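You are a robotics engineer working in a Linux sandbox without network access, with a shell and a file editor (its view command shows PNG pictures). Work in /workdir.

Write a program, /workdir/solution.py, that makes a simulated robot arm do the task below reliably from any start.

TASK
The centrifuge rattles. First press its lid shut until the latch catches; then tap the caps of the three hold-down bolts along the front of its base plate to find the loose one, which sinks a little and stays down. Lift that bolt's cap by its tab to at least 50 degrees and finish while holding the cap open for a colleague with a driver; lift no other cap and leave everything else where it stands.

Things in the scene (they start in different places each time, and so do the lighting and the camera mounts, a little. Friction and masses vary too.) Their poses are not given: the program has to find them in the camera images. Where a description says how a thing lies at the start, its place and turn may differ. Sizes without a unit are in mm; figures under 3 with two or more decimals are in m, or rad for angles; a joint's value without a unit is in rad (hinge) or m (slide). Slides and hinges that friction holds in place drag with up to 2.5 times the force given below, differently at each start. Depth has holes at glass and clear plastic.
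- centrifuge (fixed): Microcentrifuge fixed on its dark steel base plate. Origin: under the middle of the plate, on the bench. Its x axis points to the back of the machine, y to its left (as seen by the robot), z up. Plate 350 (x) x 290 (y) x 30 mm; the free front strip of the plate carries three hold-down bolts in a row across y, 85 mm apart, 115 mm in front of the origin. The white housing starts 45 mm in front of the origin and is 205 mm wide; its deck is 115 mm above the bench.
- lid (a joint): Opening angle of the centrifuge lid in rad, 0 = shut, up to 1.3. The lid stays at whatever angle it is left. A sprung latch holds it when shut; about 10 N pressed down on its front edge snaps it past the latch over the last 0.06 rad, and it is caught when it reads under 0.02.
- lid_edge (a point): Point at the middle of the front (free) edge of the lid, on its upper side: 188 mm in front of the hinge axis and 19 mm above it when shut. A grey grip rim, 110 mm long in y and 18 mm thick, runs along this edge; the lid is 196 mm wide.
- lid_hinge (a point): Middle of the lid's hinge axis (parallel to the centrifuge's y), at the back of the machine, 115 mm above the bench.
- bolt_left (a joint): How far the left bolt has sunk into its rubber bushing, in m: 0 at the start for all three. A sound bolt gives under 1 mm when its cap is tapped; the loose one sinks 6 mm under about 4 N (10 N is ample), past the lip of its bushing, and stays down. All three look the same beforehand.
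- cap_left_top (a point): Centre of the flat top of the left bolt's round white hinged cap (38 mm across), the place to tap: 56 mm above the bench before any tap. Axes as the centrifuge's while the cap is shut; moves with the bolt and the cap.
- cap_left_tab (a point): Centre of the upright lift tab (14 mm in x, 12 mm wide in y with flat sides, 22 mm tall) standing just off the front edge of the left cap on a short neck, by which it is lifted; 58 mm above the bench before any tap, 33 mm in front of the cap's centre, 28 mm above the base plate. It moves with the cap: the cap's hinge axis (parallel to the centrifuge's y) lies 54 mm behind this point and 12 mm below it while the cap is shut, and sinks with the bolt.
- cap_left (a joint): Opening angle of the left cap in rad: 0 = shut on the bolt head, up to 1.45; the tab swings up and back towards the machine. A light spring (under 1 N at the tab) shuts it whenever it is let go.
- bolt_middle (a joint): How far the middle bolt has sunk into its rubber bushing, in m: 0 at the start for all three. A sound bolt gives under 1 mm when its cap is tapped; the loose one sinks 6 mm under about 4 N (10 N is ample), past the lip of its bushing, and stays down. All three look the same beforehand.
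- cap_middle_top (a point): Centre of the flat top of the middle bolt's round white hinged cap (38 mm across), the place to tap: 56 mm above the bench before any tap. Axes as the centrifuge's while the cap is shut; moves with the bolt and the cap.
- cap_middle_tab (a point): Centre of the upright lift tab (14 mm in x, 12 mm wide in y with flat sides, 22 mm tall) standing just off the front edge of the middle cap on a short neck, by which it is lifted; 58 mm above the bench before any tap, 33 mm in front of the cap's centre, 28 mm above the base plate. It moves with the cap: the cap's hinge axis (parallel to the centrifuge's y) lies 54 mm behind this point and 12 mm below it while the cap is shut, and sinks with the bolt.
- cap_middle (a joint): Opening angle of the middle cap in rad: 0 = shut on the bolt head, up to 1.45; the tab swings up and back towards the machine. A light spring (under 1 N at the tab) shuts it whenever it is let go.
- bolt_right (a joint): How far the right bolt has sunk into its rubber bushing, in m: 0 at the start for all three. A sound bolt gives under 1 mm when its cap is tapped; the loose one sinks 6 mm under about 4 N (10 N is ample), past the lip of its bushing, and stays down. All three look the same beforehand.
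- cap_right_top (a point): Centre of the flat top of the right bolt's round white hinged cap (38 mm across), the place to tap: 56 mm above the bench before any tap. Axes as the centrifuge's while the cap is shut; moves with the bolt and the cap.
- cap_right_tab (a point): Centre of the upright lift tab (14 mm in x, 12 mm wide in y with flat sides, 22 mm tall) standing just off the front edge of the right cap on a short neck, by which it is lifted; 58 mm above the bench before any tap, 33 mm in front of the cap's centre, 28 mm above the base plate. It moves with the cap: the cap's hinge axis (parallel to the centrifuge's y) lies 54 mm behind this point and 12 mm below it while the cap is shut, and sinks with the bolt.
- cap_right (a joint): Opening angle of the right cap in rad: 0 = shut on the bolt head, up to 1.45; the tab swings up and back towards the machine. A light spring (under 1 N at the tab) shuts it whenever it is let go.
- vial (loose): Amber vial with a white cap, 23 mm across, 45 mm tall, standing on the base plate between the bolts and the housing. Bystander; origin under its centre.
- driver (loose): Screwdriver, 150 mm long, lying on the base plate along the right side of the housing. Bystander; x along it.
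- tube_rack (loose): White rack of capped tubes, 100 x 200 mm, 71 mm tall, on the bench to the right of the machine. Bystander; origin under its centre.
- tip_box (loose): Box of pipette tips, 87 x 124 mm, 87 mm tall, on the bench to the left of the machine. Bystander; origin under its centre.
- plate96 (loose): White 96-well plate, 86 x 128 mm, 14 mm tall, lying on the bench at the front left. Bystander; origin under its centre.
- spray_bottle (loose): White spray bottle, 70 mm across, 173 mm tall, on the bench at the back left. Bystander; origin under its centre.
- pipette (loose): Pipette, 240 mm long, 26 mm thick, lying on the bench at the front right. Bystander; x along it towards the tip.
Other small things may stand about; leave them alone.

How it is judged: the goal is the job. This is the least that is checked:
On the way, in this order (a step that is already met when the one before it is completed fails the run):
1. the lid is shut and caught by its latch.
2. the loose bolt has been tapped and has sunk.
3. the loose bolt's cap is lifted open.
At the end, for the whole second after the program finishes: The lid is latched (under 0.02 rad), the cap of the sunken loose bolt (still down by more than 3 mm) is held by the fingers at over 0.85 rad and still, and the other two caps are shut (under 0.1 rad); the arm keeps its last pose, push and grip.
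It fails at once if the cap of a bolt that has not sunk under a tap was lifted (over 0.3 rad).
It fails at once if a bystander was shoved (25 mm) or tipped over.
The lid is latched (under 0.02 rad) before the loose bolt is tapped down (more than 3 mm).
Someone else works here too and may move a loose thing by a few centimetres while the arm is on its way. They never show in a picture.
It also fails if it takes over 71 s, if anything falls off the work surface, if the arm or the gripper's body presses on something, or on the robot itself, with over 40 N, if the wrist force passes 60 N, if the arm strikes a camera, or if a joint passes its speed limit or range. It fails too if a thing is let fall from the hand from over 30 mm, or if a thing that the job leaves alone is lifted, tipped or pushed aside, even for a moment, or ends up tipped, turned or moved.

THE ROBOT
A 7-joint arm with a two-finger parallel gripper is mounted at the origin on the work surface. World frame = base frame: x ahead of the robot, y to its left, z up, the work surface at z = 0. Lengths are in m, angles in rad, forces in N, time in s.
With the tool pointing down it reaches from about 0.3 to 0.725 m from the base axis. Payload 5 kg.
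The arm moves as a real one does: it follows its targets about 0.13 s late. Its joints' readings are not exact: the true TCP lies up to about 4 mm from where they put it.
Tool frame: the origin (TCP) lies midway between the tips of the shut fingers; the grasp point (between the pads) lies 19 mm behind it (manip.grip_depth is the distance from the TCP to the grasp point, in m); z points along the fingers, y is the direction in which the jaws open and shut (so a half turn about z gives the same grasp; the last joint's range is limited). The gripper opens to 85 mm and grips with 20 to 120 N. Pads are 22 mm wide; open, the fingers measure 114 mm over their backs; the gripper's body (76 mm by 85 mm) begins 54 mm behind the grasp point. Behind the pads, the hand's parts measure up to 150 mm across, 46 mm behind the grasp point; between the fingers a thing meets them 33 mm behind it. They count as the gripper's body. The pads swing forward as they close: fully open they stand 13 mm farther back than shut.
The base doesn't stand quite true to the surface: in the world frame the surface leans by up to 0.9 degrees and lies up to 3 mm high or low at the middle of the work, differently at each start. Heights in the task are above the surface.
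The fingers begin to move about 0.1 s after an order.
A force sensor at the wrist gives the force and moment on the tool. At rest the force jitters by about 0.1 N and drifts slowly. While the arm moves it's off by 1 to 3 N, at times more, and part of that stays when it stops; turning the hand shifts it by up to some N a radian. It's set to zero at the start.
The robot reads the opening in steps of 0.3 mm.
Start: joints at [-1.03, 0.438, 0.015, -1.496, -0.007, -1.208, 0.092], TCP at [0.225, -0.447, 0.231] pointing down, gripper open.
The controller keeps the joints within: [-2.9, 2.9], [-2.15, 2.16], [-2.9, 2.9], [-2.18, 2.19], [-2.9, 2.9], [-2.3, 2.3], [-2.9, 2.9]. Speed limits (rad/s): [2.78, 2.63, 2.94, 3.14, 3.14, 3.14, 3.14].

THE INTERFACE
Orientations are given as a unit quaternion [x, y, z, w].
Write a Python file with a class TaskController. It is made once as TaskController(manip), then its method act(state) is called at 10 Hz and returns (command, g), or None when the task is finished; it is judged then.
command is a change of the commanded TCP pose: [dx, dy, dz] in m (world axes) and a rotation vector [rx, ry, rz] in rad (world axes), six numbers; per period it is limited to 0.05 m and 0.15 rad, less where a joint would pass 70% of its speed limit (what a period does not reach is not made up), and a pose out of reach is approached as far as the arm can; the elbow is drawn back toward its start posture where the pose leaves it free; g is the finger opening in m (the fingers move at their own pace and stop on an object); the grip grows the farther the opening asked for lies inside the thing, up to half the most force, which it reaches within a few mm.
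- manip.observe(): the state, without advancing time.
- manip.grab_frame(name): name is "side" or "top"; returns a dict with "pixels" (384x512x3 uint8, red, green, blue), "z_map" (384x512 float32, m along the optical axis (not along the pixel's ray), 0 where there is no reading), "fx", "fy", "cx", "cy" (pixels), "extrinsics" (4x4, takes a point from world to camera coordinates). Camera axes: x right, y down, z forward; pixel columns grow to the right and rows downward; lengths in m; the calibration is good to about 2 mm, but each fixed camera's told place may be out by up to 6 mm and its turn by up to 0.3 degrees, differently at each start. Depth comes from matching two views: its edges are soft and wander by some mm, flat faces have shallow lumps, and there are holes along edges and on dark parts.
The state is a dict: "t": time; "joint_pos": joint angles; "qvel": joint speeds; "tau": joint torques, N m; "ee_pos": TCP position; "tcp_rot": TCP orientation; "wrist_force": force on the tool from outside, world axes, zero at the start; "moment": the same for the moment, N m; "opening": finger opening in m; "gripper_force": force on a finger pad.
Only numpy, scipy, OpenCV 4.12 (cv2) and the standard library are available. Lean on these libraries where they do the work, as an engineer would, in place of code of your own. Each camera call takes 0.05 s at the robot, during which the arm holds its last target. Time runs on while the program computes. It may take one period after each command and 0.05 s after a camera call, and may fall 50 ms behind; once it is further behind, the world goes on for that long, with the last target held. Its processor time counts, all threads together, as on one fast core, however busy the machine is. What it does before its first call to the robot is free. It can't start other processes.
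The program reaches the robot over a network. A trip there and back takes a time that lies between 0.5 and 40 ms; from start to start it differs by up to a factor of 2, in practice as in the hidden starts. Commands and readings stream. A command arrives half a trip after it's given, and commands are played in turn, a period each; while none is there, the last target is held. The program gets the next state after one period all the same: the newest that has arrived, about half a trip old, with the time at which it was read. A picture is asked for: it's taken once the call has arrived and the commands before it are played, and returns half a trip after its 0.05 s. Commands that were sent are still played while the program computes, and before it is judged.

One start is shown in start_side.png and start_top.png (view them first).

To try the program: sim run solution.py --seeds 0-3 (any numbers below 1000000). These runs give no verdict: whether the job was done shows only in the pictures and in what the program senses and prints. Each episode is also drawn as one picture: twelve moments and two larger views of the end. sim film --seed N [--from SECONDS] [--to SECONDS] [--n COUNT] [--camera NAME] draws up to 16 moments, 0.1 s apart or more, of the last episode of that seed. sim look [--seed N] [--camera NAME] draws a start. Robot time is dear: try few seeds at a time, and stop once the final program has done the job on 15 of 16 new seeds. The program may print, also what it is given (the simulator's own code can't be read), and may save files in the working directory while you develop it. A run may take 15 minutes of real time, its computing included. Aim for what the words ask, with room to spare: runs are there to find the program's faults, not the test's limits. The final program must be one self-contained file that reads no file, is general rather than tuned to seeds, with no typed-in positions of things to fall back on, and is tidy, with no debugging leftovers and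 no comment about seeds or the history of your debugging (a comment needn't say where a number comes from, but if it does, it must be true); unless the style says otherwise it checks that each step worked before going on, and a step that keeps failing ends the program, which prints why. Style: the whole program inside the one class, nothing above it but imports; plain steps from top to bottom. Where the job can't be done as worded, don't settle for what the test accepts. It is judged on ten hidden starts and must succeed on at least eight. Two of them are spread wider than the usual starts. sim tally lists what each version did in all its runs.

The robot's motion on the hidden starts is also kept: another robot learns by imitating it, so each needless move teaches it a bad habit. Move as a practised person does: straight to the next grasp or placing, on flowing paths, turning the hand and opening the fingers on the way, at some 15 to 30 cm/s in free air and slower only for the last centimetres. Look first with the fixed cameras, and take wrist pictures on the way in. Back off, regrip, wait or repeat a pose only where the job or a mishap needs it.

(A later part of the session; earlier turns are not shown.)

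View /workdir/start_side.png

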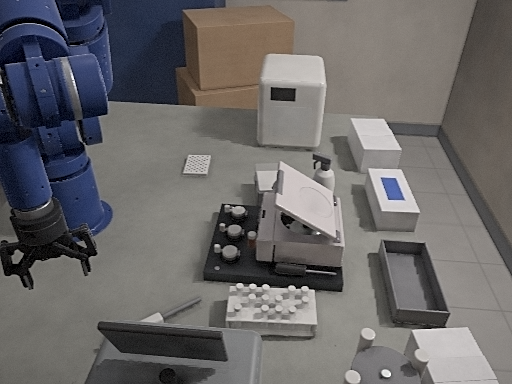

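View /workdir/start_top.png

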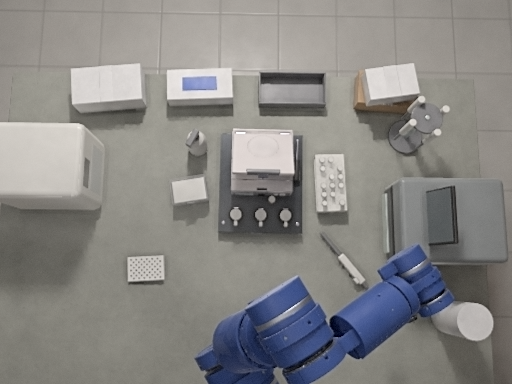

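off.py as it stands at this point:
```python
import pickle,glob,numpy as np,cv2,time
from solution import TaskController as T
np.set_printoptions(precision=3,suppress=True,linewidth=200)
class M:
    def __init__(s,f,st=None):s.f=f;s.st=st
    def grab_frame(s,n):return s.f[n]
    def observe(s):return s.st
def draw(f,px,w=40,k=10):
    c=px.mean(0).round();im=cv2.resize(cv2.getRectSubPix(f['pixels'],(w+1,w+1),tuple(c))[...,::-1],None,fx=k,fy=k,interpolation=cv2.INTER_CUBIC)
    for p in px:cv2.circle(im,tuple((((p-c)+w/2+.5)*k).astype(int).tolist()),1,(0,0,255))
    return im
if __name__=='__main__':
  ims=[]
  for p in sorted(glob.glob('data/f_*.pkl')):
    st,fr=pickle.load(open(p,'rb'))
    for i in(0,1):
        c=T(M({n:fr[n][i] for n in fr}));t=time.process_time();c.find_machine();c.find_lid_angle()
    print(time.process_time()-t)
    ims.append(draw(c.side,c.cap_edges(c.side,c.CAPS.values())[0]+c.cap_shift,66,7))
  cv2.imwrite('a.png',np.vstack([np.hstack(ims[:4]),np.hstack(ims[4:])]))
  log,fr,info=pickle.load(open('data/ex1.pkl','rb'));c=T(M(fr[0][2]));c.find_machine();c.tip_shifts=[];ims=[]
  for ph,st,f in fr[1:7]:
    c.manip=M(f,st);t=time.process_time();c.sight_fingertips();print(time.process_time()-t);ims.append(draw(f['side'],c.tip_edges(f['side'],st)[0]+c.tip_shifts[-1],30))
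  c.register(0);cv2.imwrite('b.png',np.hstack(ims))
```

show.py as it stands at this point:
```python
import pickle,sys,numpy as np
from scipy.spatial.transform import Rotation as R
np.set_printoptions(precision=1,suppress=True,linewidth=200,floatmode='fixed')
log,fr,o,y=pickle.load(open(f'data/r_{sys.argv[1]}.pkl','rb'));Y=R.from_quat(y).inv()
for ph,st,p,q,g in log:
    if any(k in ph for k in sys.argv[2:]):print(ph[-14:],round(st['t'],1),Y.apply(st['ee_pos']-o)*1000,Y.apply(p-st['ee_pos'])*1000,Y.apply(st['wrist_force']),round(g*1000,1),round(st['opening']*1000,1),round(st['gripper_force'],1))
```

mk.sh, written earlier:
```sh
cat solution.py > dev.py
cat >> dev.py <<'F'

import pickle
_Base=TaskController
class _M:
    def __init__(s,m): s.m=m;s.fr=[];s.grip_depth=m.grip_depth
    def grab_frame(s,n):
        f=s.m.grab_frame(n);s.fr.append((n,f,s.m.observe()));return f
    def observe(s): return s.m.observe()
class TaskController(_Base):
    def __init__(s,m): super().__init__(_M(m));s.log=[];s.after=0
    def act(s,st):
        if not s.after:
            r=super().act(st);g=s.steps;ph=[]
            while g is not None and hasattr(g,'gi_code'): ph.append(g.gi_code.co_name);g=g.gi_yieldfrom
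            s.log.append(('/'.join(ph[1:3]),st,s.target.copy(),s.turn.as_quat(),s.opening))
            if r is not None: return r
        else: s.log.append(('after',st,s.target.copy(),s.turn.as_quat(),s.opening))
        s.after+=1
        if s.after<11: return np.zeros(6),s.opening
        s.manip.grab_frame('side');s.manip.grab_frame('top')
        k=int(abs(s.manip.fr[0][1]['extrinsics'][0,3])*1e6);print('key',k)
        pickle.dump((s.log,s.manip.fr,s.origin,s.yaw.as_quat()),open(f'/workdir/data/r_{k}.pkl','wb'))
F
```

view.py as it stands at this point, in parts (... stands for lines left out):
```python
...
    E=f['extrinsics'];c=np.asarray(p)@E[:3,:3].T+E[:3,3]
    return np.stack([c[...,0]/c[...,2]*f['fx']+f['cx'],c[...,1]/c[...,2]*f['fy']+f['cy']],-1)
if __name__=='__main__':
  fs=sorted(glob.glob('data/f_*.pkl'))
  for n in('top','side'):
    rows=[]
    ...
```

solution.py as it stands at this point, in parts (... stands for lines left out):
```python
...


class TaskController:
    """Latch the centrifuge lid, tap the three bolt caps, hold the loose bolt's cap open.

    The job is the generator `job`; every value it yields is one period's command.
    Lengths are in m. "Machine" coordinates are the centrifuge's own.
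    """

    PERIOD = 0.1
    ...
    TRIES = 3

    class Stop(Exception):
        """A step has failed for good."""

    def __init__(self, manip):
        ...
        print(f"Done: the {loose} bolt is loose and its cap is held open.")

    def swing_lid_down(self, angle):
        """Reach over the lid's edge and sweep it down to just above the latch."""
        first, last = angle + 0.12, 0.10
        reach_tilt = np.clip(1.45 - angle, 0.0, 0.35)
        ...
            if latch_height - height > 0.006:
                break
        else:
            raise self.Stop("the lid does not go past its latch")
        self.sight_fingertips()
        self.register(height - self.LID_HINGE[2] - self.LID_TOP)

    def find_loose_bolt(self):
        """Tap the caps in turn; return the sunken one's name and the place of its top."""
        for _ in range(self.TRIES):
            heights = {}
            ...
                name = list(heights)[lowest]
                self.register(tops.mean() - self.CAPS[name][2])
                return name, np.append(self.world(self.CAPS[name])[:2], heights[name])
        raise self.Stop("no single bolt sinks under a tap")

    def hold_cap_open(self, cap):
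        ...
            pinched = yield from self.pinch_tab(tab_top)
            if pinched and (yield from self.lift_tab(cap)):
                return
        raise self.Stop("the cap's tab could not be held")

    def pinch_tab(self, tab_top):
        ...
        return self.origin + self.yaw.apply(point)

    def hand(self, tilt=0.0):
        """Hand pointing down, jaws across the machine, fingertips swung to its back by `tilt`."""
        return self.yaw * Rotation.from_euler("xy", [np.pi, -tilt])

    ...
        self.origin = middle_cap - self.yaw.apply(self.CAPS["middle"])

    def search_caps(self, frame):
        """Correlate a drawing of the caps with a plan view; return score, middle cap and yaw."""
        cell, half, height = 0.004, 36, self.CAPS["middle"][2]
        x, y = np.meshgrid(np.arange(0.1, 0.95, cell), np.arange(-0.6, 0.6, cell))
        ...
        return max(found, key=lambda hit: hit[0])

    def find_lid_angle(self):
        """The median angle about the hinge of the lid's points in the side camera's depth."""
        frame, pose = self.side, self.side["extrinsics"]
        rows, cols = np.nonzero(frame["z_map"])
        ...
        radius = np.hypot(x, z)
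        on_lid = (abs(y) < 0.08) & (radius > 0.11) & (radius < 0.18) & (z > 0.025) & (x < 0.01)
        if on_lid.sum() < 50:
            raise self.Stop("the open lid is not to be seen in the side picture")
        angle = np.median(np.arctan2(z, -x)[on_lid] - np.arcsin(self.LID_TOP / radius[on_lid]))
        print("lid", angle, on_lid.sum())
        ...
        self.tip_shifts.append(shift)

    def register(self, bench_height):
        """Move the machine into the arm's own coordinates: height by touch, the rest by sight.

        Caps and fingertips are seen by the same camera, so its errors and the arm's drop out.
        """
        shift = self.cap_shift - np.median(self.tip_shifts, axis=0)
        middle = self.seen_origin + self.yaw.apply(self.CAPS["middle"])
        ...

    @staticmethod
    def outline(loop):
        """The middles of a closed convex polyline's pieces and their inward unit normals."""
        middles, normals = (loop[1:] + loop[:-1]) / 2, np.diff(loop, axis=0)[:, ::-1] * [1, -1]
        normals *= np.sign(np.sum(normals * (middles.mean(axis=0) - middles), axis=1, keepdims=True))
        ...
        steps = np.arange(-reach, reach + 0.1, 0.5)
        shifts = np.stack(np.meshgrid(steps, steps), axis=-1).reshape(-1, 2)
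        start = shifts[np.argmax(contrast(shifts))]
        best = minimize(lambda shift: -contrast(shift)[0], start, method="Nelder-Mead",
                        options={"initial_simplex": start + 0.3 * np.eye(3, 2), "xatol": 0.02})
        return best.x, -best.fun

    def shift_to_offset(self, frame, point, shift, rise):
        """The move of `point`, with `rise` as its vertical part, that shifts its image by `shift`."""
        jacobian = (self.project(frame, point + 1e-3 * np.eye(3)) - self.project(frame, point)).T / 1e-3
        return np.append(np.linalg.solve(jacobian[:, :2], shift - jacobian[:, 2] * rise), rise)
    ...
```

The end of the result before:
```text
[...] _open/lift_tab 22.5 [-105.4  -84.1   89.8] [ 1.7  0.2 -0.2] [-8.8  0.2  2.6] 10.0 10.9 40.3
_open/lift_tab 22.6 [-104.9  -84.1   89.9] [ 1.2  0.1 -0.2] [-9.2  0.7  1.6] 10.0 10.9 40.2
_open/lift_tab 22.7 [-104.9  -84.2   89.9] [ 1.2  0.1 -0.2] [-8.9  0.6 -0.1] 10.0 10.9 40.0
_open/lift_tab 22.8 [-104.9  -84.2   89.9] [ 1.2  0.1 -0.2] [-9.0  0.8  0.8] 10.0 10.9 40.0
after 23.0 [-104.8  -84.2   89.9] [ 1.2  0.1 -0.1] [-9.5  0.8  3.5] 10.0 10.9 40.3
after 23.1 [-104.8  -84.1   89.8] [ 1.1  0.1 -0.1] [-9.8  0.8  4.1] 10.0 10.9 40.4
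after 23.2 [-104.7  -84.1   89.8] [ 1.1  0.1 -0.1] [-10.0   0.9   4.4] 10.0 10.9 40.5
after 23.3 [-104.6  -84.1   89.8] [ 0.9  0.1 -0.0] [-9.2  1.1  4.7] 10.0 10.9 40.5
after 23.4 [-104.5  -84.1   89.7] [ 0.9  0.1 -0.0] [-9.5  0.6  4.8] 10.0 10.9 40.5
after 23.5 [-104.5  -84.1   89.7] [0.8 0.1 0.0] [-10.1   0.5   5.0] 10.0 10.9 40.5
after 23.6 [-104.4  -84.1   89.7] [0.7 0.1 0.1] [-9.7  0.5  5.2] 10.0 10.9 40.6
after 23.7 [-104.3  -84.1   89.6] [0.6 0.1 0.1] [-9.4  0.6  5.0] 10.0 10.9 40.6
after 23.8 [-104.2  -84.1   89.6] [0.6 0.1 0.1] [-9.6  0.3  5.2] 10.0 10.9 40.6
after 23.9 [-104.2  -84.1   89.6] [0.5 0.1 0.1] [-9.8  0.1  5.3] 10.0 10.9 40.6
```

```bash
cd /workdir; cat > end.py <<'E'
import pickle,sys,numpy as np,cv2
from solution import TaskController as T
from scipy.spatial.transform import Rotation as R
ims=[]
for k in sys.argv[1:]:
    log,fr,o,y=pickle.load(open(f'data/r_{k}.pkl','rb'));n,f,st=fr[-2]
    u,v=T.project(f,o+R.from_quat(y).apply([-.08,0,.08]))
    ims.append(cv2.resize(cv2.getRectSubPix(f['pixels'],(96,96),(u,v))[...,::-1],None,fx=5,fy=5,interpolation=cv2.INTER_CUBIC))
while len(ims)%4 and len(ims)>4:ims.append(ims[0]*0)
cv2.imwrite('a.png',np.vstack([np.hstack(ims[i:i+4]) for i in range(0,len(ims),4)]))
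E
python3 end.py 7288
```

View /workdir/a.png

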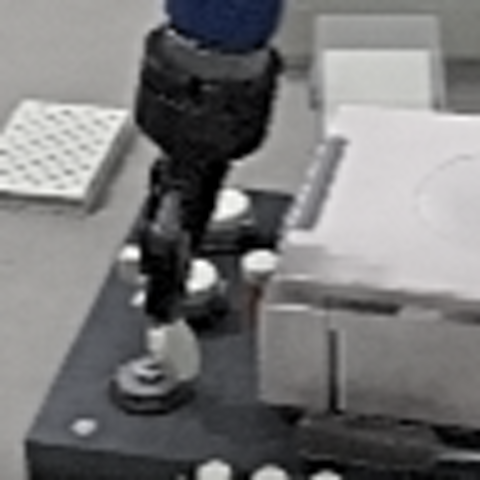

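```bash
cd /workdir; cat > solution.py <<'E'
import cv2
import numpy as np
from scipy.interpolate import BPoly
from scipy.ndimage import map_coordinates
from scipy.optimize import minimize
from scipy.spatial.transform import Rotation, Slerp


class TaskController:
    """Latch the centrifuge lid, tap the three bolt caps, hold the loose bolt's cap open.

    The job is the generator `job`; every value it yields is one period's command.
    Lengths are in m. "Machine" coordinates are the centrifuge's own.
    """

    PERIOD = 0.1

    # The centrifuge, in machine coordinates.
    CAPS = {"left": np.array([-0.115, 0.085, 0.056]),
            "middle": np.array([-0.115, 0.0, 0.056]),
            "right": np.array([-0.115, -0.085, 0.056])}
    CAP_RADIUS = 0.019
    TAB_TOP_FROM_CAP = np.array([-0.033, 0.0, 0.013])
    HINGE_FROM_CAP = np.array([0.021, 0.0, -0.010])
    TAB_WIDTH = 0.012
    SINK = 0.006
    LID_HINGE = np.array([0.148, 0.0, 0.115])   # x measured in the depth pictures
    LID_TOP = 0.019                             # upper face above the hinge axis

    # The shut fingertips: half sizes along the tool's x and y.
    PAD_HALF = 0.011
    TIPS_HALF = 0.007

    # How the job is done.
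    LID_PUSH_RADIUS = 0.172     # where the fingertips' near corner bears on the lid
    CREEP = 0.0008              # step per period when feeling for a surface
    HOP = 0.032                 # height of the arch between caps; clears tabs and vial
    PINCH_DEPTH = 0.015         # length of tab between the pads
    PIVOT_GRIP = 10.0           # N; light, so that the tab turns between the pads
    HOLD_GRIP = 25.0            # N
    OPEN_ANGLE = np.radians(68)
    LEAN = np.radians(12)       # final lean of the hand, away from the bolt head
    TRIES = 3

    class Stop(Exception):
        """A step has failed for good."""

    def __init__(self, manip):
        self.manip = manip
        self.steps = self.job()

    def act(self, state):
        self.state = state
        try:
            return next(self.steps, None)
        except self.Stop as reason:
            print(f"Stopped: {reason}.")
            return None

    # ------------------------------------------------------------------ the job

    def job(self):
        self.target = np.array(self.state["ee_pos"])
        self.turn = Rotation.from_quat(self.state["tcp_rot"])
        self.opening = 0.0
        self.tip_views = []

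        self.find_machine()
        lid_angle = self.find_lid_angle()
        yield from self.swing_lid_down(lid_angle)
        yield from self.latch_lid()
        loose, cap = yield from self.find_loose_bolt()
        yield from self.hold_cap_open(cap)
        print(f"Done: the {loose} bolt is the loose one, and its cap is held open.")

    def swing_lid_down(self, angle):
        """Reach over the lid's edge and sweep it down to just above the latch."""
        first, last = angle + 0.12, 0.09
        reach_tilt = np.clip(1.45 - angle, 0.0, 0.35)

        def on_arc(u):
            swing = Rotation.from_euler("y", first + (last - first) * u)
            corner = self.LID_HINGE + swing.apply([-self.LID_PUSH_RADIUS, 0, self.LID_TOP])
            hand = self.hand(reach_tilt * (1 - u))
            return self.world(corner) + hand.apply([self.PAD_HALF, 0, 0]), hand

        arc_start, hand = on_arc(0.0)
        halfway = np.append((self.target + arc_start)[:2] / 2, arc_start[2] + 0.06)
        behind = arc_start + self.yaw.apply([0.025, 0, 0.07])
        yield from self.follow(self.curve([halfway, behind, arc_start], hand), 0.28, end_speed=0.08)
        yield from self.follow(on_arc, 0.12, start_speed=0.08)

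    def latch_lid(self):
        """Press on until the latch has given way and the lid bears on the deck."""
        shut = self.LID_HINGE[2] + self.LID_TOP
        height, snapped = yield from self.press(32.0, floor=self.origin[2] + shut - 0.015)
        if not snapped and height > self.origin[2] + shut + 0.004:
            raise self.Stop("the lid does not go past its latch")
        print("latch", height, snapped)
        self.sight_fingertips()
        self.register(height - shut)

    def find_loose_bolt(self):
        """Tap the caps in turn; return the sunken one's name and the place of its top."""
        for force in (13.0, 20.0):
            tops = []
            for cap in self.CAPS.values():
                top = self.world(cap)
                yield from self.hop(top + [0, 0, 0.005])
                height, _ = yield from self.press(force, floor=top[2] - 0.018)
                tops.append(height)
                self.sight_fingertips()
            # One top is low, and with its sink put back the three lie on a line.
            lowest = int(np.argmin(tops))
            unsunk = np.array(tops) + self.SINK * (np.arange(3) == lowest)
            drop = np.delete(tops, lowest).mean() - tops[lowest]
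            print("taps", np.round(tops, 4))
            if drop > self.SINK / 2 and abs(np.diff(unsunk, 2)[0]) < self.SINK:
                name, cap = list(self.CAPS.items())[lowest]
                self.register(unsunk.mean() - cap[2])
                return name, np.append(self.world(cap)[:2], tops[lowest])
        raise self.Stop("no single bolt sinks under a tap")

    def hold_cap_open(self, cap):
        """Pinch the tab and swing it up; if it is missed or lost, let go and take it again."""
        for _ in range(self.TRIES):
            yield from self.hop(cap + self.yaw.apply(self.TAB_TOP_FROM_CAP - [0.001, 0, self.PINCH_DEPTH]),
                                opening=self.TAB_WIDTH + 0.016)
            yield from self.wait(2)
            rest = self.force()
            yield from self.pinch_tab(rest)
            if self.has_tab():
                yield from self.lift_tab(cap, rest)
            if self.has_tab():
                return
            print("The tab is not between the fingers.")
            self.opening = self.TAB_WIDTH + 0.016
            yield from self.wait(5)
        raise self.Stop("the cap's tab could not be held")

    def pinch_tab(self, rest):
        """Close gently on the tab, giving way sideways if one pad meets it first."""
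        across = self.yaw.apply([0, 1, 0])
        start = self.state["ee_pos"] @ across
        widths = list(self.TAB_WIDTH + np.array([0.008, 0.005, 0.003, 0.0015, 0.0005, -0.0005]))
        for _ in range(40):
            push = (self.force() - rest) @ across
            if widths and abs(push) < 8:
                self.opening = widths.pop(0)
            yield self.command(self.target + across * np.clip(6e-5 * push, -0.001, 0.001))
            if not widths and self.state["opening"] < self.TAB_WIDTH + 0.0004:
                break
        yield from self.wait(1)

    def lift_tab(self, cap, rest):
        """Carry the pinch round the cap's hinge, yielding to any load along or across the cap."""
        pinch = np.array([0, 0, -self.PINCH_DEPTH / 2])     # its middle, in the tool frame
        across = self.yaw.apply([0, 1, 0])
        held = self.target + self.turn.apply(pinch)
        hinge = cap + self.yaw.apply(self.HINGE_FROM_CAP)
        hinge += across * ((held - hinge) @ across)
        give = np.zeros(3)
        for u in (1 - np.cos(np.linspace(0, np.pi, 21)[1:])) / 2:
            spoke = Rotation.from_rotvec(across * self.OPEN_ANGLE * u).apply(held - hinge)
            outward = spoke / np.linalg.norm(spoke)
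            load = self.force() - rest
            give += 2.5e-5 * (outward * (load @ outward) + across * (load @ across))
            hand = self.hand(-self.LEAN * u)
            self.grip_towards(self.PIVOT_GRIP)
            yield self.command(hinge + spoke + give - hand.apply(pinch), hand)
        for _ in range(7):
            self.grip_towards(self.HOLD_GRIP)
            yield self.command(self.target)

    def grip_towards(self, force):
        change = 1e-5 * (self.state["gripper_force"] - force)
        self.opening = float(np.clip(self.opening + change, self.TAB_WIDTH - 0.004, self.TAB_WIDTH + 0.001))

    def has_tab(self):
        return self.state["gripper_force"] > 2 and abs(self.state["opening"] - self.TAB_WIDTH) < 0.003

    # ------------------------------------------------------------------ motion

    def force(self):
        return np.array(self.state["wrist_force"])

    def world(self, point):
        return self.origin + self.yaw.apply(point)

    def hand(self, tilt=0.0):
        """Hand pointing down, jaws across the machine, fingertips swung to its back by `tilt`."""
        return self.yaw * Rotation.from_euler("xy", [np.pi, -tilt])

    def command(self, target, turn=None):
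        turn = self.turn if turn is None else turn
        change = np.append(target - self.target, (turn * self.turn.inv()).as_rotvec())
        self.target, self.turn = np.array(target), turn
        return change, self.opening

    def wait(self, periods):
        for _ in range(periods):
            yield self.command(self.target)

    def curve(self, controls, hand):
        """The Bezier path from the present target by `controls`, turning to `hand` on the way."""
        position = BPoly(np.array([self.target, *controls])[:, None], [0, 1])
        turning = Slerp([0, 1], Rotation.concatenate([self.turn, hand]))
        return lambda u: (position(u), turning(u * u * (3 - 2 * u)))

    def follow(self, path, top_speed, start_speed=0.0, end_speed=0.01, accel=0.4):
        """Run along path(u) -> (position, hand), u in 0..1, easing at its ends and in bends."""
        u = np.linspace(0, 1, 41)
        pieces = np.diff([path(v)[0] for v in u], axis=0)
        lengths = np.linalg.norm(pieces, axis=1)
        done = np.cumsum(lengths) - lengths / 2
        bend = np.linalg.norm(np.gradient(pieces / lengths[:, None], done, axis=0), axis=1)
        limits = np.minimum(top_speed ** 2, 1.5 * accel / (bend + 1e-6))
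        places = np.concatenate([[0], done, [lengths.sum()]])
        limits = np.concatenate([[start_speed ** 2], limits, [end_speed ** 2]])
        speeds = np.sqrt(np.min(limits + 2 * accel * abs(done[:, None] - places), axis=1))
        times = np.append(0, np.cumsum(lengths / speeds))
        for t in np.linspace(0, times[-1], int(np.ceil(times[-1] / self.PERIOD)) + 1)[1:]:
            yield self.command(*path(np.interp(t, times, u)))

    def hop(self, goal, opening=0.0):
        """Rise, arch over and come straight down on `goal`, setting the fingers once clear."""
        clear = min(self.target[2], goal[2]) + self.HOP / 2
        rise = self.target + [0, 0, 1.2 * self.HOP]
        over = np.append(goal[:2], max(goal[2] + 1.2 * self.HOP, self.target[2]))
        for command in self.follow(self.curve([rise, rise, over, over, goal], self.hand()), 0.22):
            if self.target[2] > clear:
                self.opening = opening
            yield command

    def press(self, force, floor):
        """Creep down until `force` is borne; a light one will do once the thing has given way.

        Returns the height reached and whether the thing gave way.
        """
        rest, before = np.inf, 0.0
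        resisted_at, borne = -np.inf, 0
        while True:
            height = self.state["ee_pos"][2]
            rest = min(rest, self.force()[2])
            load = self.force()[2] - rest
            if load > 6:
                resisted_at = max(resisted_at, height)
            gave_way = resisted_at - height > 0.005
            borne = borne + 1 if load > (12.0 if gave_way else force) else 0
            if borne == 2:
                return height, gave_way
            if self.target[2] < floor:
                raise self.Stop("nothing is felt where the pictures show a surface")
            # The arm lags, so hold the target while the load is still building up.
            building = load > 4 and load - before > 3
            before = load
            yield self.command(self.target - [0, 0, 0.0 if building or borne else self.CREEP])

    # ------------------------------------------------------------------ vision

    def find_machine(self):
        """Place the machine by its row of caps in the top picture; find them in the side one too."""
        for _ in range(self.TRIES):
            top, self.side = self.manip.grab_frame("top"), self.manip.grab_frame("side")
            score, middle, yaw = self.search_caps(top)
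            self.place_machine(middle, yaw)
            centres = []
            for cap in self.CAPS.values():
                shift, _ = self.fit_edges([self.cap_view(top, cap)], reach=3)
                centres.append(self.world(cap) + self.shift_to_offset(top, self.world(cap), shift, 0.0))
            row = centres[0] - centres[2]
            self.place_machine(np.mean(centres, axis=0), np.arctan2(-row[0], row[1]))
            self.seen_origin = self.origin
            views = [self.cap_view(self.side, cap) for cap in self.CAPS.values()]
            self.cap_shift, contrast = self.fit_edges(views, reach=8)
            print("machine", round(score, 2), self.origin.round(3), round(yaw, 2), self.cap_shift.round(2), round(contrast, 2))
            if score > 0.55 and contrast > 0.7:
                return
        raise self.Stop("the three caps are not to be seen in both pictures")

    def place_machine(self, middle_cap, yaw):
        self.yaw = Rotation.from_euler("z", yaw)
        self.origin = middle_cap - self.yaw.apply(self.CAPS["middle"])

    def search_caps(self, frame):
        """Correlate a drawing of the caps with a plan view; return score, middle cap and yaw."""
        cell, half = 0.005, 28
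        _, pitch, height = self.CAPS["left"]
        x, y = np.meshgrid(np.arange(0.1, 0.95, cell), np.arange(-0.6, 0.6, cell))
        grid = np.stack([x, y, np.full_like(x, height)], axis=-1)
        plan = cv2.remap(self.grey(frame), self.project(frame, grid).astype(np.float32), None, cv2.INTER_LINEAR)
        dx, dy = np.meshgrid(*[np.arange(-half, half + 1) * cell] * 2)
        found = []
        for yaw in np.radians(np.arange(-70, 71, 5)):
            back, left = dx * np.cos(yaw) + dy * np.sin(yaw), dy * np.cos(yaw) - dx * np.sin(yaw)
            aside = left - np.clip(np.round(left / pitch), -1, 1) * pitch
            tabs = (abs(aside) < self.TAB_WIDTH / 2) & (back < 0) & (back > -0.04)
            drawing = ((np.hypot(back, aside) < self.CAP_RADIUS) | tabs).astype(np.float32)
            strip = ((abs(left) < 0.125) & (back > -0.05) & (back < 0.035)).astype(np.float32)
            drawing = (drawing - drawing[strip > 0].mean()) * strip
            match, total, squares = (cv2.matchTemplate(image, kernel, cv2.TM_CCORR) for image, kernel in
                                     ((plan, drawing), (plan, strip), (plan * plan, strip)))
            spread = np.sqrt(np.maximum(squares - total ** 2 / strip.sum(), 25 * strip.sum()))
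            _, score, _, (col, row) = cv2.minMaxLoc(match / spread / np.linalg.norm(drawing))
            found.append((score, grid[row + half, col + half], yaw))
        return max(found, key=lambda hit: hit[0])

    def find_lid_angle(self):
        """The median angle about the hinge of the lid's points in the side camera's depth."""
        frame, pose = self.side, self.side["extrinsics"]
        rows, cols = np.nonzero(frame["z_map"])
        rays = np.stack([(cols - frame["cx"]) / frame["fx"], (rows - frame["cy"]) / frame["fy"],
                         np.ones(len(rows))], axis=-1)
        points = (rays * frame["z_map"][rows, cols, None] - pose[:3, 3]) @ pose[:3, :3]
        x, y, z = (self.yaw.inv().apply(points - self.origin) - self.LID_HINGE).T
        radius = np.hypot(x, z)
        on_lid = (abs(y) < 0.08) & (radius > 0.11) & (radius < 0.18) & (z > 0.025) & (x < 0.01)
        if on_lid.sum() < 50:
            raise self.Stop("the open lid is not to be seen in the side picture")
        print("lid", np.median(np.arctan2(z, -x)[on_lid] - np.arcsin(self.LID_TOP / radius[on_lid])), on_lid.sum())
        return np.median(np.arctan2(z, -x)[on_lid] - np.arcsin(self.LID_TOP / radius[on_lid]))

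    def sight_fingertips(self):
        """Take a side picture of the shut fingertips while they rest on something."""
        frame = self.manip.grab_frame("side")
        self.tip_views.append(self.tip_view(frame, self.manip.observe()))

    def register(self, bench_height):
        """Move the machine into the arm's own coordinates: height by touch, the rest by sight.

        Caps and fingertips are seen by the same camera, so its errors and the arm's drop out.
        """
        tip_shift, contrast = self.fit_edges(self.tip_views, reach=6)
        if contrast < 0.5:
            raise self.Stop("the fingertips are not to be seen in the side picture")
        middle = self.seen_origin + self.yaw.apply(self.CAPS["middle"])
        offset = self.shift_to_offset(self.side, middle, self.cap_shift - tip_shift, bench_height)
        self.origin = self.seen_origin + offset
        print("offset", (offset * 1000).round(1), tip_shift.round(2), round(contrast, 2))

    def cap_view(self, frame, cap):
        """A picture, pixels on the rim of a cap's top, and the directions in which it brightens."""
        angles = np.linspace(0, 2 * np.pi, 37)
        rim = self.CAP_RADIUS * np.stack([np.cos(angles), np.sin(angles), 0 * angles], axis=-1)
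        return (self.grey(frame), *self.outline(self.project(frame, self.world(cap + rim))))

    def tip_view(self, frame, state):
        """A picture, pixels round the dark fingertips, and the directions in which it brightens."""
        box = np.array([[x * self.PAD_HALF, y * self.TIPS_HALF, z]
                        for x in (-1, 1) for y in (-1, 1) for z in (0.0, -0.04)])
        corners = self.project(frame, state["ee_pos"] + Rotation.from_quat(state["tcp_rot"]).apply(box))
        hull = cv2.convexHull(corners.astype(np.float32))[:, 0]
        sides = [np.linspace(a, b, int(2 * np.linalg.norm(b - a)) + 1, endpoint=False)
                 for a, b in zip(hull, np.roll(hull, -1, axis=0))]
        pixels, inward = self.outline(np.vstack(sides + [hull[0]]))
        tip, root = corners[0::2].mean(axis=0), corners[1::2].mean(axis=0)
        below_linkage = (pixels - tip) @ (root - tip) < 0.45 * (root - tip) @ (root - tip)
        return self.grey(frame), pixels[below_linkage], -inward[below_linkage]

    @staticmethod
    def outline(loop):
        """The middles of a closed convex polyline's pieces and their inward unit normals."""
        middles, normals = (loop[1:] + loop[:-1]) / 2, np.diff(loop, axis=0)[:, ::-1] * [1, -1]
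        normals *= np.sign(np.sum(normals * (middles.mean(axis=0) - middles), axis=1, keepdims=True))
        return middles, normals / np.linalg.norm(normals, axis=1, keepdims=True)

    @staticmethod
    def fit_edges(views, reach):
        """The one shift in pixels that lays all the views' outlines on edges, and their contrast."""
        patches = []
        for image, pixels, brighter in views:
            centre, half = pixels.mean(axis=0).round(), reach + 15
            patch = cv2.getRectSubPix(image, (2 * half + 1, 2 * half + 1), tuple(centre))
            patches.append((patch, pixels - centre + half, brighter))

        def contrast(shifts):
            steps = []
            for patch, pixels, brighter in patches:
                at = pixels + np.reshape(shifts, (-1, 1, 2))
                bright, dark = (map_coordinates(patch, (at + side * brighter).T[::-1], mode="mirror")
                                for side in (0.7, -0.7))
                steps.append(bright - dark)
            return np.mean(np.arcsinh(np.vstack(steps) / 25), axis=0)

        tried = np.arange(-reach, reach + 0.1, 0.5)
        shifts = np.stack(np.meshgrid(tried, tried), axis=-1).reshape(-1, 2)
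        start = shifts[np.argmax(contrast(shifts))]
        best = minimize(lambda shift: -contrast(shift)[0], start, method="Nelder-Mead",
                        options={"initial_simplex": start + 0.3 * np.eye(3, 2), "xatol": 0.02})
        return best.x, -best.fun

    def shift_to_offset(self, frame, point, shift, rise):
        """The move of `point`, with `rise` as its vertical part, that shifts its image by `shift`."""
        jacobian = (self.project(frame, point + 1e-3 * np.eye(3)) - self.project(frame, point)).T / 1e-3
        return np.append(np.linalg.solve(jacobian[:, :2], shift - jacobian[:, 2] * rise), rise)

    @staticmethod
    def project(frame, points):
        pose = frame["extrinsics"]
        seen = points @ pose[:3, :3].T + pose[:3, 3]
        return seen[..., :2] / seen[..., 2:] * [frame["fx"], frame["fy"]] + [frame["cx"], frame["cy"]]

    @staticmethod
    def grey(frame):
        return cv2.cvtColor(frame["pixels"], cv2.COLOR_RGB2GRAY).astype(np.float32)
E
python3 - <<'E'
from off import *
for p in sorted(glob.glob('data/f_*.pkl')):
    st,fr=pickle.load(open(p,'rb'));c=T(M({n:fr[n][0] for n in fr}));t=time.process_time();c.find_machine();c.find_lid_angle();print(time.process_time()-t)
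E
sh mk.sh; sim run dev.py --seeds 2,5,6 | tee out; for k in $(grep -o 'key [0-9]*' out|cut -c5-); do echo; python3 show.py $k pinch lift | cut -c6-; done;  python3 end.py $(grep -o 'key [0-9]*' out|cut -c5-)
```

View /workdir/a.png

```text
machine 0.89 [ 0.583 -0.036  0.   ] -0.17 [1.39 1.31] 2.3
lid 0.8112169174016985 846
0.8235748370000002
machine 0.84 [0.607 0.133 0.   ] -0.17 [2.01 3.44] 2.2
lid 0.7415766473500743 625
0.5846061919999999
machine 0.91 [ 0.603 -0.133  0.   ] -0.35 [-2.18 -0.2 ] 1.94
lid 0.6450496510058568 1255
0.5040904099999999
machine 0.89 [ 0.626 -0.015  0.   ] -0.09 [-1.34 -0.23] 2.1
lid 0.7894901028663895 668
0.4453525960000002
machine 0.84 [0.617 0.113 0.   ] 0.0 [ 0.15 -0.69] 1.74
lid 0.6104644109091633 566
0.46218691199999995
machine 0.88 [0.605 0.109 0.   ] -0.44 [-1.44 -1.45] 2.1
lid 0.8782877358706024 745
0.5315210529999996
machine 0.86 [0.572 0.028 0.   ] 0.0 [ 1.92 -2.2 ] 1.98
lid 0.6091886758794328 708
0.6181307540000001
machine 0.84 [0.648 0.068 0.   ] -0.26 [-0.63 -0.96] 2.13
lid 0.8541070290483742 653
0.6148281249999998
seed 2: ran (22.81 s, 0.16 s of it while the program computed)
  peaks (forces smoothed over 0.04 s; joint_speed as a share of its limit): {'wrist_N': 29.81, 'joint_speed': 0.18}
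  printed:
    machine 0.89 [ 0.626 -0.015  0.   ] -0.09 [-1.33 -0.23] 2.1
    lid 0.791700343523333 660
    latch 0.13197626882464708 True
    offset [-5.9 -0.9 -2. ] [ 0.78 -0.89] 2.04
    taps [0.0498 0.0547 0.054 ]
    offset [-5.8 -1.1 -1.2] [ 0.77 -0.69] 2.1
    Done: the left bolt is the loose one, and its cap is held open.
    key 31086
seed 5: ran (23.16 s, 0.14 s of it while the program computed)
  peaks (forces smoothed over 0.04 s; joint_speed as a share of its limit): {'wrist_N': 28.33, 'joint_speed': 0.17}
  printed:
    machine 0.84 [0.648 0.068 0.   ] -0.26 [-0.62 -0.96] 2.13
    lid 0.8549409380510411 666
    latch 0.13270934535188134 True
    offset [ 3.   0.7 -1.3] [-1.64 -1.19] 1.97
    taps [0.0517 0.0559 0.0551]
    offset [ 2.7 -0.4  0.2] [-1.51 -0.97] 1.64
    Done: the left bolt is the loose one, and its cap is held open.
    key 11479
seed 6: ran (22.17 s, 0.14 s of it while the program computed)
  peaks (forces smoothed over 0.04 s; joint_speed as a share of its limit): {'wrist_N': 28.62, 'joint_speed': 0.18}
  printed:
    machine 0.86 [0.572 0.028 0.   ] 0.0 [ 1.93 -2.21] 1.97
    lid 0.6045345132808454 708
    latch 0.13656141880284361 True
    offset [4.1 3.9 2.6] [ 0.31 -0.81] 1.4
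    taps [0.0532 0.0589 0.0585]
    offset [4.3 4.1 2.9] [ 0.24 -0.69] 1.36
    Done: the left bolt is the loose one, and its cap is held open.
    key 33462
seed 2 drawn, picture: /workdir/pics/film_13_2.png
seed 5 drawn, picture: /workdir/pics/film_13_5.png
seed 6 drawn, picture: /workdir/pics/film_13_6.png
3 run

pinch_tab 16.9 [-149.6   83.6   48.7] [0.6 1.4 0.3] [-0.2 -0.2  0.2] 20.0 28.0 0.0
pinch_tab 17.0 [-149.3   83.8   48.7] [0.3 1.2 0.3] [-0.2  0.1  0.2] 17.0 28.0 0.0
pinch_tab 17.1 [-149.2   84.0   48.7] [0.2 1.1 0.3] [ 0.0 -0.1 -0.1] 15.0 20.1 0.0
pinch_tab 17.2 [-149.2   84.0   48.7] [0.2 1.0 0.3] [-0.2 -0.0 -0.0] 13.5 17.1 0.0
pinch_tab 17.3 [-149.3   84.6   48.6] [0.3 0.7 0.4] [-0.2  4.4  0.6] 12.5 15.0 2.1
pinch_tab 17.4 [-149.3   85.1   48.6] [0.3 0.6 0.4] [1.6 6.7 0.4] 11.5 13.6 3.2
pinch_tab 17.5 [-149.4   85.5   48.6] [0.4 0.6 0.3] [ 4.0  7.2 -0.7] 11.5 12.7 3.5
pinch_tab 17.6 [-149.4   86.0   48.6] [0.4 0.2 0.4] [1.8 5.4 0.7] 11.5 11.8 11.8
/lift_tab 17.7 [-149.4   86.3   48.6] [ 0.6 -0.1  0.7] [ 4.2  1.3 -0.1] 11.5 11.8 11.3
/lift_tab 17.8 [-149.4   86.3   48.7] [ 1.1 -0.1  1.9] [ 5.2  0.7 -0.4] 11.5 11.8 11.2
/lift_tab 17.9 [-149.4   86.0   48.7] [1.7 0.4 3.7] [ 3.6  5.2 -0.4] 11.5 11.8 12.0
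/lift_tab 18.0 [-149.3   86.2   49.2] [2.7 0.2 5.7] [ 4.6  2.2 -3.2] 11.6 11.8 11.3
/lift_tab 18.1 [-148.6   86.4   51.8] [3.4 0.1 6.3] [ 3.3  1.6 -4.1] 11.6 11.8 10.9
/lift_tab 18.2 [-147.3   85.4   55.1] [3.9 1.4 6.5] [-2.3 12.2 -2.9] 11.6 11.8 13.9
/lift_tab 18.3 [-145.8   85.6   58.5] [4.7 1.3 7.0] [-0.5  8.4 -3.0] 11.6 11.8 12.8
/lift_tab 18.4 [-143.6   85.9   62.9] [5.4 1.1 6.5] [ 1.2  4.0 -4.2] 11.6 11.8 11.5
/lift_tab 18.5 [-140.8   86.1   67.4] [6.1 1.1 5.7] [ 2.8  2.2 -5.4] 11.7 11.8 10.9
/lift_tab 18.6 [-138.2   86.3   71.3] [7.3 0.9 5.3] [ 3.8 -0.4 -7.6] 11.7 11.8 10.2
/lift_tab 18.7 [-135.2   86.2   74.9] [8.5 1.0 4.8] [ 3.2 -0.9 -7.1] 11.7 11.8 10.4
/lift_tab 18.8 [-131.7   86.2   78.3] [9.4 0.9 3.9] [ 1.9 -0.8 -7.3] 11.7 11.8 10.2
/lift_tab 18.9 [-127.8   86.2   81.5] [9.9 0.9 2.9] [ 1.3 -1.1 -6.9] 11.7 11.8 10.2
/lift_tab 19.0 [-123.7   86.1   84.3] [9.9 1.0 1.8] [-0.0 -0.9 -6.1] 11.7 11.8 10.2
/lift_tab 19.1 [-119.6   86.1   86.5] [9.6 0.9 0.7] [-1.5 -1.9 -5.2] 11.7 11.8 10.3
/lift_tab 19.2 [-115.6   86.1   88.3] [ 8.9  0.9 -0.3] [-2.2 -1.5 -3.5] 11.7 11.8 10.4
/lift_tab 19.3 [-111.8   86.0   89.5] [ 7.7  0.9 -1.0] [-2.8 -2.2 -2.2] 11.7 11.8 10.6
/lift_tab 19.4 [-108.2   86.0   90.3] [ 6.1  0.9 -1.4] [-4.0 -1.7  3.8] 11.7 11.8 11.1
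/lift_tab 19.5 [-105.2   86.3   90.5] [ 4.2  0.5 -1.0] [-4.8 -3.7 13.9] 11.7 11.8 11.7
/lift_tab 19.6 [-102.8   86.2   90.7] [ 2.2  0.6 -0.9] [-4.2 -2.9 11.0] 11.7 11.8 11.4
/lift_tab 19.7 [-101.2   86.1   90.9] [ 0.6  0.7 -1.1] [-3.3 -2.4  5.6] 11.6 11.8 10.5
/lift_tab 19.8 [-100.6   86.1   91.0] [ 0.0  0.7 -1.2] [-2.9 -2.6  2.9] 11.4 11.8 9.7
/lift_tab 19.9 [-100.5   86.1   91.0] [-0.1  0.6 -1.2] [-3.0 -2.7  3.2] 11.3 11.8 9.7
/lift_tab 20.0 [-100.5   86.2   90.9] [-0.0  0.5 -1.2] [-3.1 -3.1  5.0] 11.1 11.8 12.2
/lift_tab 20.1 [-100.5   86.3   90.9] [-0.0  0.5 -1.1] [-3.7 -3.4  7.0] 11.0 11.5 15.3
/lift_tab 20.2 [-100.5   86.2   90.9] [-0.1  0.5 -1.1] [-4.1 -3.1  8.5] 11.0 11.5 18.0
/lift_tab 20.3 [-100.5   86.2   90.9] [-0.1  0.5 -1.1] [-4.4 -3.2 10.0] 10.9 11.5 20.0

pinch_tab 17.2 [-147.1   85.1   51.0] [-1.9 -0.1 -1.5] [ 0.1 -0.3  0.3] 20.0 28.0 0.0
pinch_tab 17.3 [-147.6   84.6   50.4] [-1.4  0.4 -1.0] [-0.4 -0.6  0.4] 17.0 28.0 0.0
pinch_tab 17.4 [-148.1   84.1   50.0] [-0.9  0.8 -0.6] [-0.3 -0.7  0.1] 15.0 20.1 0.0
pinch_tab 17.5 [-148.5   84.9   49.8] [-0.5  0.0 -0.3] [ 0.0 -0.6 -0.0] 13.5 17.1 0.0
pinch_tab 17.6 [-148.8   85.5   49.7] [-0.2 -0.3 -0.2] [ 3.0  3.1 -0.5] 12.5 15.0 1.8
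pinch_tab 17.7 [-148.6   86.0   49.6] [-0.4 -0.5 -0.2] [-0.5  5.5  0.7] 11.5 13.6 3.0
pinch_tab 17.8 [-148.7   86.3   49.6] [-0.3 -0.4 -0.2] [1.6 7.4 0.4] 11.5 12.7 4.0
pinch_tab 17.9 [-148.8   86.5   49.6] [-0.2 -0.6 -0.2] [3.5 8.8 0.4] 11.5 11.8 12.8
/lift_tab 18.0 [-148.8   86.5   49.6] [ 0.0 -0.4  0.2] [4.1 8.3 0.3] 11.5 11.8 12.8
/lift_tab 18.1 [-148.8   86.6   49.6] [ 0.5 -0.2  1.4] [4.4 8.0 0.1] 11.6 11.8 12.8
/lift_tab 18.2 [-148.9   86.7   49.6] [ 1.2 -0.2  3.3] [4.3 5.8 0.1] 11.6 11.8 12.3
/lift_tab 18.3 [-148.9   87.4   49.7] [ 2.3 -0.9  5.7] [ 6.7 -2.4 -1.3] 11.6 11.8 10.2
/lift_tab 18.4 [-148.7   87.6   51.4] [ 3.7 -1.2  7.0] [10.5 -3.8 -5.6] 11.6 11.8 9.3
/lift_tab 18.5 [-147.9   87.5   54.1] [ 4.8 -1.2  7.8] [ 6.4 -3.5 -5.2] 11.6 11.8 9.5
/lift_tab 18.6 [-146.6   87.4   57.6] [ 5.9 -1.2  8.2] [ 2.5 -2.5 -3.3] 11.6 11.8 9.7
/lift_tab 18.7 [-144.8   87.2   61.4] [ 7.1 -1.0  8.2] [ 1.8 -1.5 -3.8] 11.6 11.8 9.9
/lift_tab 18.8 [-142.5   87.1   65.0] [ 8.0 -0.9  8.5] [-4.7 -0.5  0.0] 11.6 11.8 10.4
/lift_tab 18.9 [-139.9   86.9   68.5] [ 9.1 -0.7  8.7] [-5.2  0.2  0.7] 11.6 11.8 10.7
/lift_tab 19.0 [-136.6   86.9   72.4] [ 9.9 -0.7  8.1] [-3.6  0.1 -0.4] 11.6 11.8 10.5
/lift_tab 19.1 [-132.7   86.9   76.3] [10.2 -0.7  7.0] [-1.9 -1.0 -2.0] 11.6 11.8 10.2
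/lift_tab 19.2 [-128.7   87.0   79.7] [10.5 -0.8  5.7] [-0.6 -1.9 -2.7] 11.6 11.8 9.9
/lift_tab 19.3 [-124.9   87.1   82.5] [10.8 -1.0  4.6] [-0.2 -3.9 -3.4] 11.6 11.8 9.5
/lift_tab 19.4 [-121.3   87.3   84.7] [11.0 -1.4  3.6] [-0.4 -6.0 -2.8] 11.6 11.8 9.2
/lift_tab 19.5 [-117.3   87.2   86.5] [10.3 -1.4  2.7] [-2.3 -4.9 -0.1] 11.6 11.8 9.8
/lift_tab 19.6 [-113.5   87.2   87.9] [ 9.1 -1.5  1.9] [-3.0 -4.4  1.8] 11.6 11.8 9.9
/lift_tab 19.7 [-110.0   87.2   88.9] [ 7.6 -1.6  1.3] [-3.0 -4.7  2.8] 11.6 11.8 10.0
/lift_tab 19.8 [-107.1   87.2   89.6] [ 5.9 -1.7  0.9] [-2.7 -4.7  3.6] 11.6 11.8 10.1
/lift_tab 19.9 [-104.8   87.1   90.0] [ 4.0 -1.8  0.7] [-2.6 -5.1  3.8] 11.6 11.8 10.2
/lift_tab 20.0 [-103.3   87.1   90.2] [ 2.5 -1.7  0.5] [-2.4 -5.1  4.1] 11.4 11.8 10.3
/lift_tab 20.1 [-102.5   86.9   90.3] [ 1.7 -1.6  0.3] [-2.5 -3.2  1.7] 11.3 11.8 10.1
/lift_tab 20.2 [-101.9   86.7   90.5] [ 1.1 -1.3  0.1] [-1.9 -0.9 -4.3] 11.1 11.8 12.1
/lift_tab 20.3 [-101.7   86.5   90.6] [ 0.9 -1.1  0.0] [-2.0  0.8 -6.9] 11.0 11.5 14.8
/lift_tab 20.4 [-101.5   86.4   90.7] [ 0.6 -1.0 -0.1] [-2.2  1.6 -8.6] 11.0 11.5 17.1
/lift_tab 20.5 [-101.3   86.3   90.8] [ 0.4 -0.9 -0.2] [-2.3  3.4 -8.6] 10.9 11.5 19.1
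/lift_tab 20.6 [-101.2   86.1   90.9] [ 0.3 -0.7 -0.2] [-2.6  4.2 -8.3] 10.9 11.5 20.7

pinch_tab 16.0 [-149.9   84.9   47.8] [0.9 0.1 0.5] [-1.4 -0.2  0.3] 20.0 28.0 0.0
pinch_tab 16.1 [-149.5   84.3   48.0] [0.5 0.7 0.4] [-1.8 -0.3  0.5] 17.0 28.0 0.0
pinch_tab 16.2 [-149.3   83.7   48.1] [0.3 1.3 0.3] [-1.5 -0.5  0.4] 15.0 20.1 0.0
pinch_tab 16.3 [-149.3   84.1   48.0] [0.3 1.3 0.3] [-2.8  7.1  1.3] 13.5 17.1 3.6
pinch_tab 16.4 [-149.5   84.6   48.0] [0.5 1.6 0.3] [-1.1 12.5  1.8] 13.5 15.0 6.4
pinch_tab 16.5 [-149.4   85.2   48.0] [0.4 1.9 0.3] [-2.5 14.0  2.8] 13.5 13.6 7.3
pinch_tab 16.6 [-149.5   85.7   48.0] [0.5 1.7 0.3] [2.0 7.2 0.4] 12.5 13.6 3.8
pinch_tab 16.7 [-149.7   86.2   48.0] [0.7 1.3 0.3] [0.7 2.1 0.3] 11.5 13.6 1.2
pinch_tab 16.8 [-149.8   86.3   48.1] [0.8 1.6 0.2] [ 1.7  6.1 -0.4] 11.5 12.7 3.3
pinch_tab 16.9 [-149.8   86.7   48.2] [0.8 1.3 0.2] [ 4.2  5.7 -1.2] 11.5 11.8 10.9
/lift_tab 17.0 [-149.8   86.7   48.2] [1.1 1.4 0.5] [ 5.6  4.8 -2.4] 11.5 11.8 10.7
/lift_tab 17.1 [-149.8   86.7   48.3] [1.6 1.6 1.5] [ 6.1  5.7 -2.8] 11.5 11.8 10.8
/lift_tab 17.2 [-149.7   86.9   48.3] [2.3 1.5 3.4] [ 3.4  3.0 -2.4] 11.5 11.8 10.5
/lift_tab 17.3 [-149.5   87.1   49.0] [3.0 1.3 5.3] [ 0.3  1.5 -3.5] 11.5 11.8 10.1
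/lift_tab 17.4 [-148.7   87.5   51.4] [3.6 0.8 6.0] [-1.0 -3.5 -3.0] 11.5 11.8 9.9
/lift_tab 17.5 [-147.4   86.6   54.5] [4.0 1.8 6.6] [-5.7  7.2 -0.9] 11.5 11.8 11.7
/lift_tab 17.6 [-145.8   86.4   57.7] [4.6 2.3 7.2] [-6.7  8.2 -1.1] 11.6 11.8 12.4
/lift_tab 17.7 [-143.8   86.9   61.5] [5.4 1.8 7.4] [-2.7  2.0 -2.5] 11.6 11.8 10.8
/lift_tab 17.8 [-141.2   87.0   65.7] [6.3 1.7 7.0] [-0.6  0.3 -3.7] 11.6 11.8 10.5
/lift_tab 17.9 [-138.5   87.3   69.6] [7.4 1.4 6.6] [ 0.8 -3.0 -5.2] 11.6 11.8 10.1
/lift_tab 18.0 [-135.4   87.2   73.4] [8.4 1.4 6.0] [ 0.3 -1.9 -5.4] 11.6 11.8 10.2
/lift_tab 18.1 [-131.8   87.2   76.9] [9.2 1.4 5.1] [ 0.0 -2.9 -5.1] 11.6 11.8 10.1
/lift_tab 18.2 [-127.9   87.2   80.2] [9.6 1.3 4.0] [-0.9 -2.6 -5.1] 11.6 11.8 10.1
/lift_tab 18.3 [-123.8   87.1   83.0] [9.6 1.3 2.8] [-2.1 -3.2 -4.6] 11.6 11.8 10.1
/lift_tab 18.4 [-119.6   87.1   85.2] [9.2 1.3 1.7] [-2.2 -2.5 -3.9] 11.6 11.8 10.2
/lift_tab 18.5 [-115.6   87.0   87.0] [8.4 1.3 0.8] [-3.1 -1.9 -2.6] 11.6 11.8 10.3
/lift_tab 18.6 [-111.7   86.9   88.3] [7.3 1.4 0.0] [-3.9 -1.6 -1.1] 11.6 11.8 10.3
/lift_tab 18.7 [-108.3   87.2   89.0] [ 5.8  1.0 -0.2] [-4.8 -3.9  6.1] 11.6 11.8 10.6
/lift_tab 18.8 [-105.5   87.3   89.3] [ 4.2  0.7 -0.0] [-5.8 -5.0 10.2] 11.6 11.8 11.1
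/lift_tab 18.9 [-103.1   87.2   89.6] [ 2.2  0.8 -0.1] [-4.8 -4.1  6.2] 11.6 11.8 10.6
/lift_tab 19.0 [-101.5   87.1   89.8] [ 0.6  0.8 -0.3] [-4.1 -3.1  2.3] 11.5 11.8 10.2
/lift_tab 19.1 [-101.0   87.2   89.9] [ 0.0  0.8 -0.4] [-3.9 -3.9  1.4] 11.3 11.8 10.0
/lift_tab 19.2 [-101.0   87.3   89.9] [ 0.1  0.7 -0.4] [-3.6 -4.7  0.9] 11.2 11.8 11.0
/lift_tab 19.3 [-101.0   87.3   89.9] [ 0.1  0.7 -0.4] [-3.4 -4.6  2.5] 11.1 11.5 14.1
/lift_tab 19.4 [-101.0   87.3   89.8] [ 0.1  0.7 -0.4] [-3.6 -4.5  4.5] 11.0 11.5 17.1
/lift_tab 19.5 [-101.0   87.3   89.8] [ 0.0  0.7 -0.4] [-4.2 -4.6  6.5] 10.9 11.5 19.4
/lift_tab 19.6 [-100.9   87.3   89.8] [-0.0  0.7 -0.3] [-4.4 -4.4  8.5] 10.9 11.5 21.2
```

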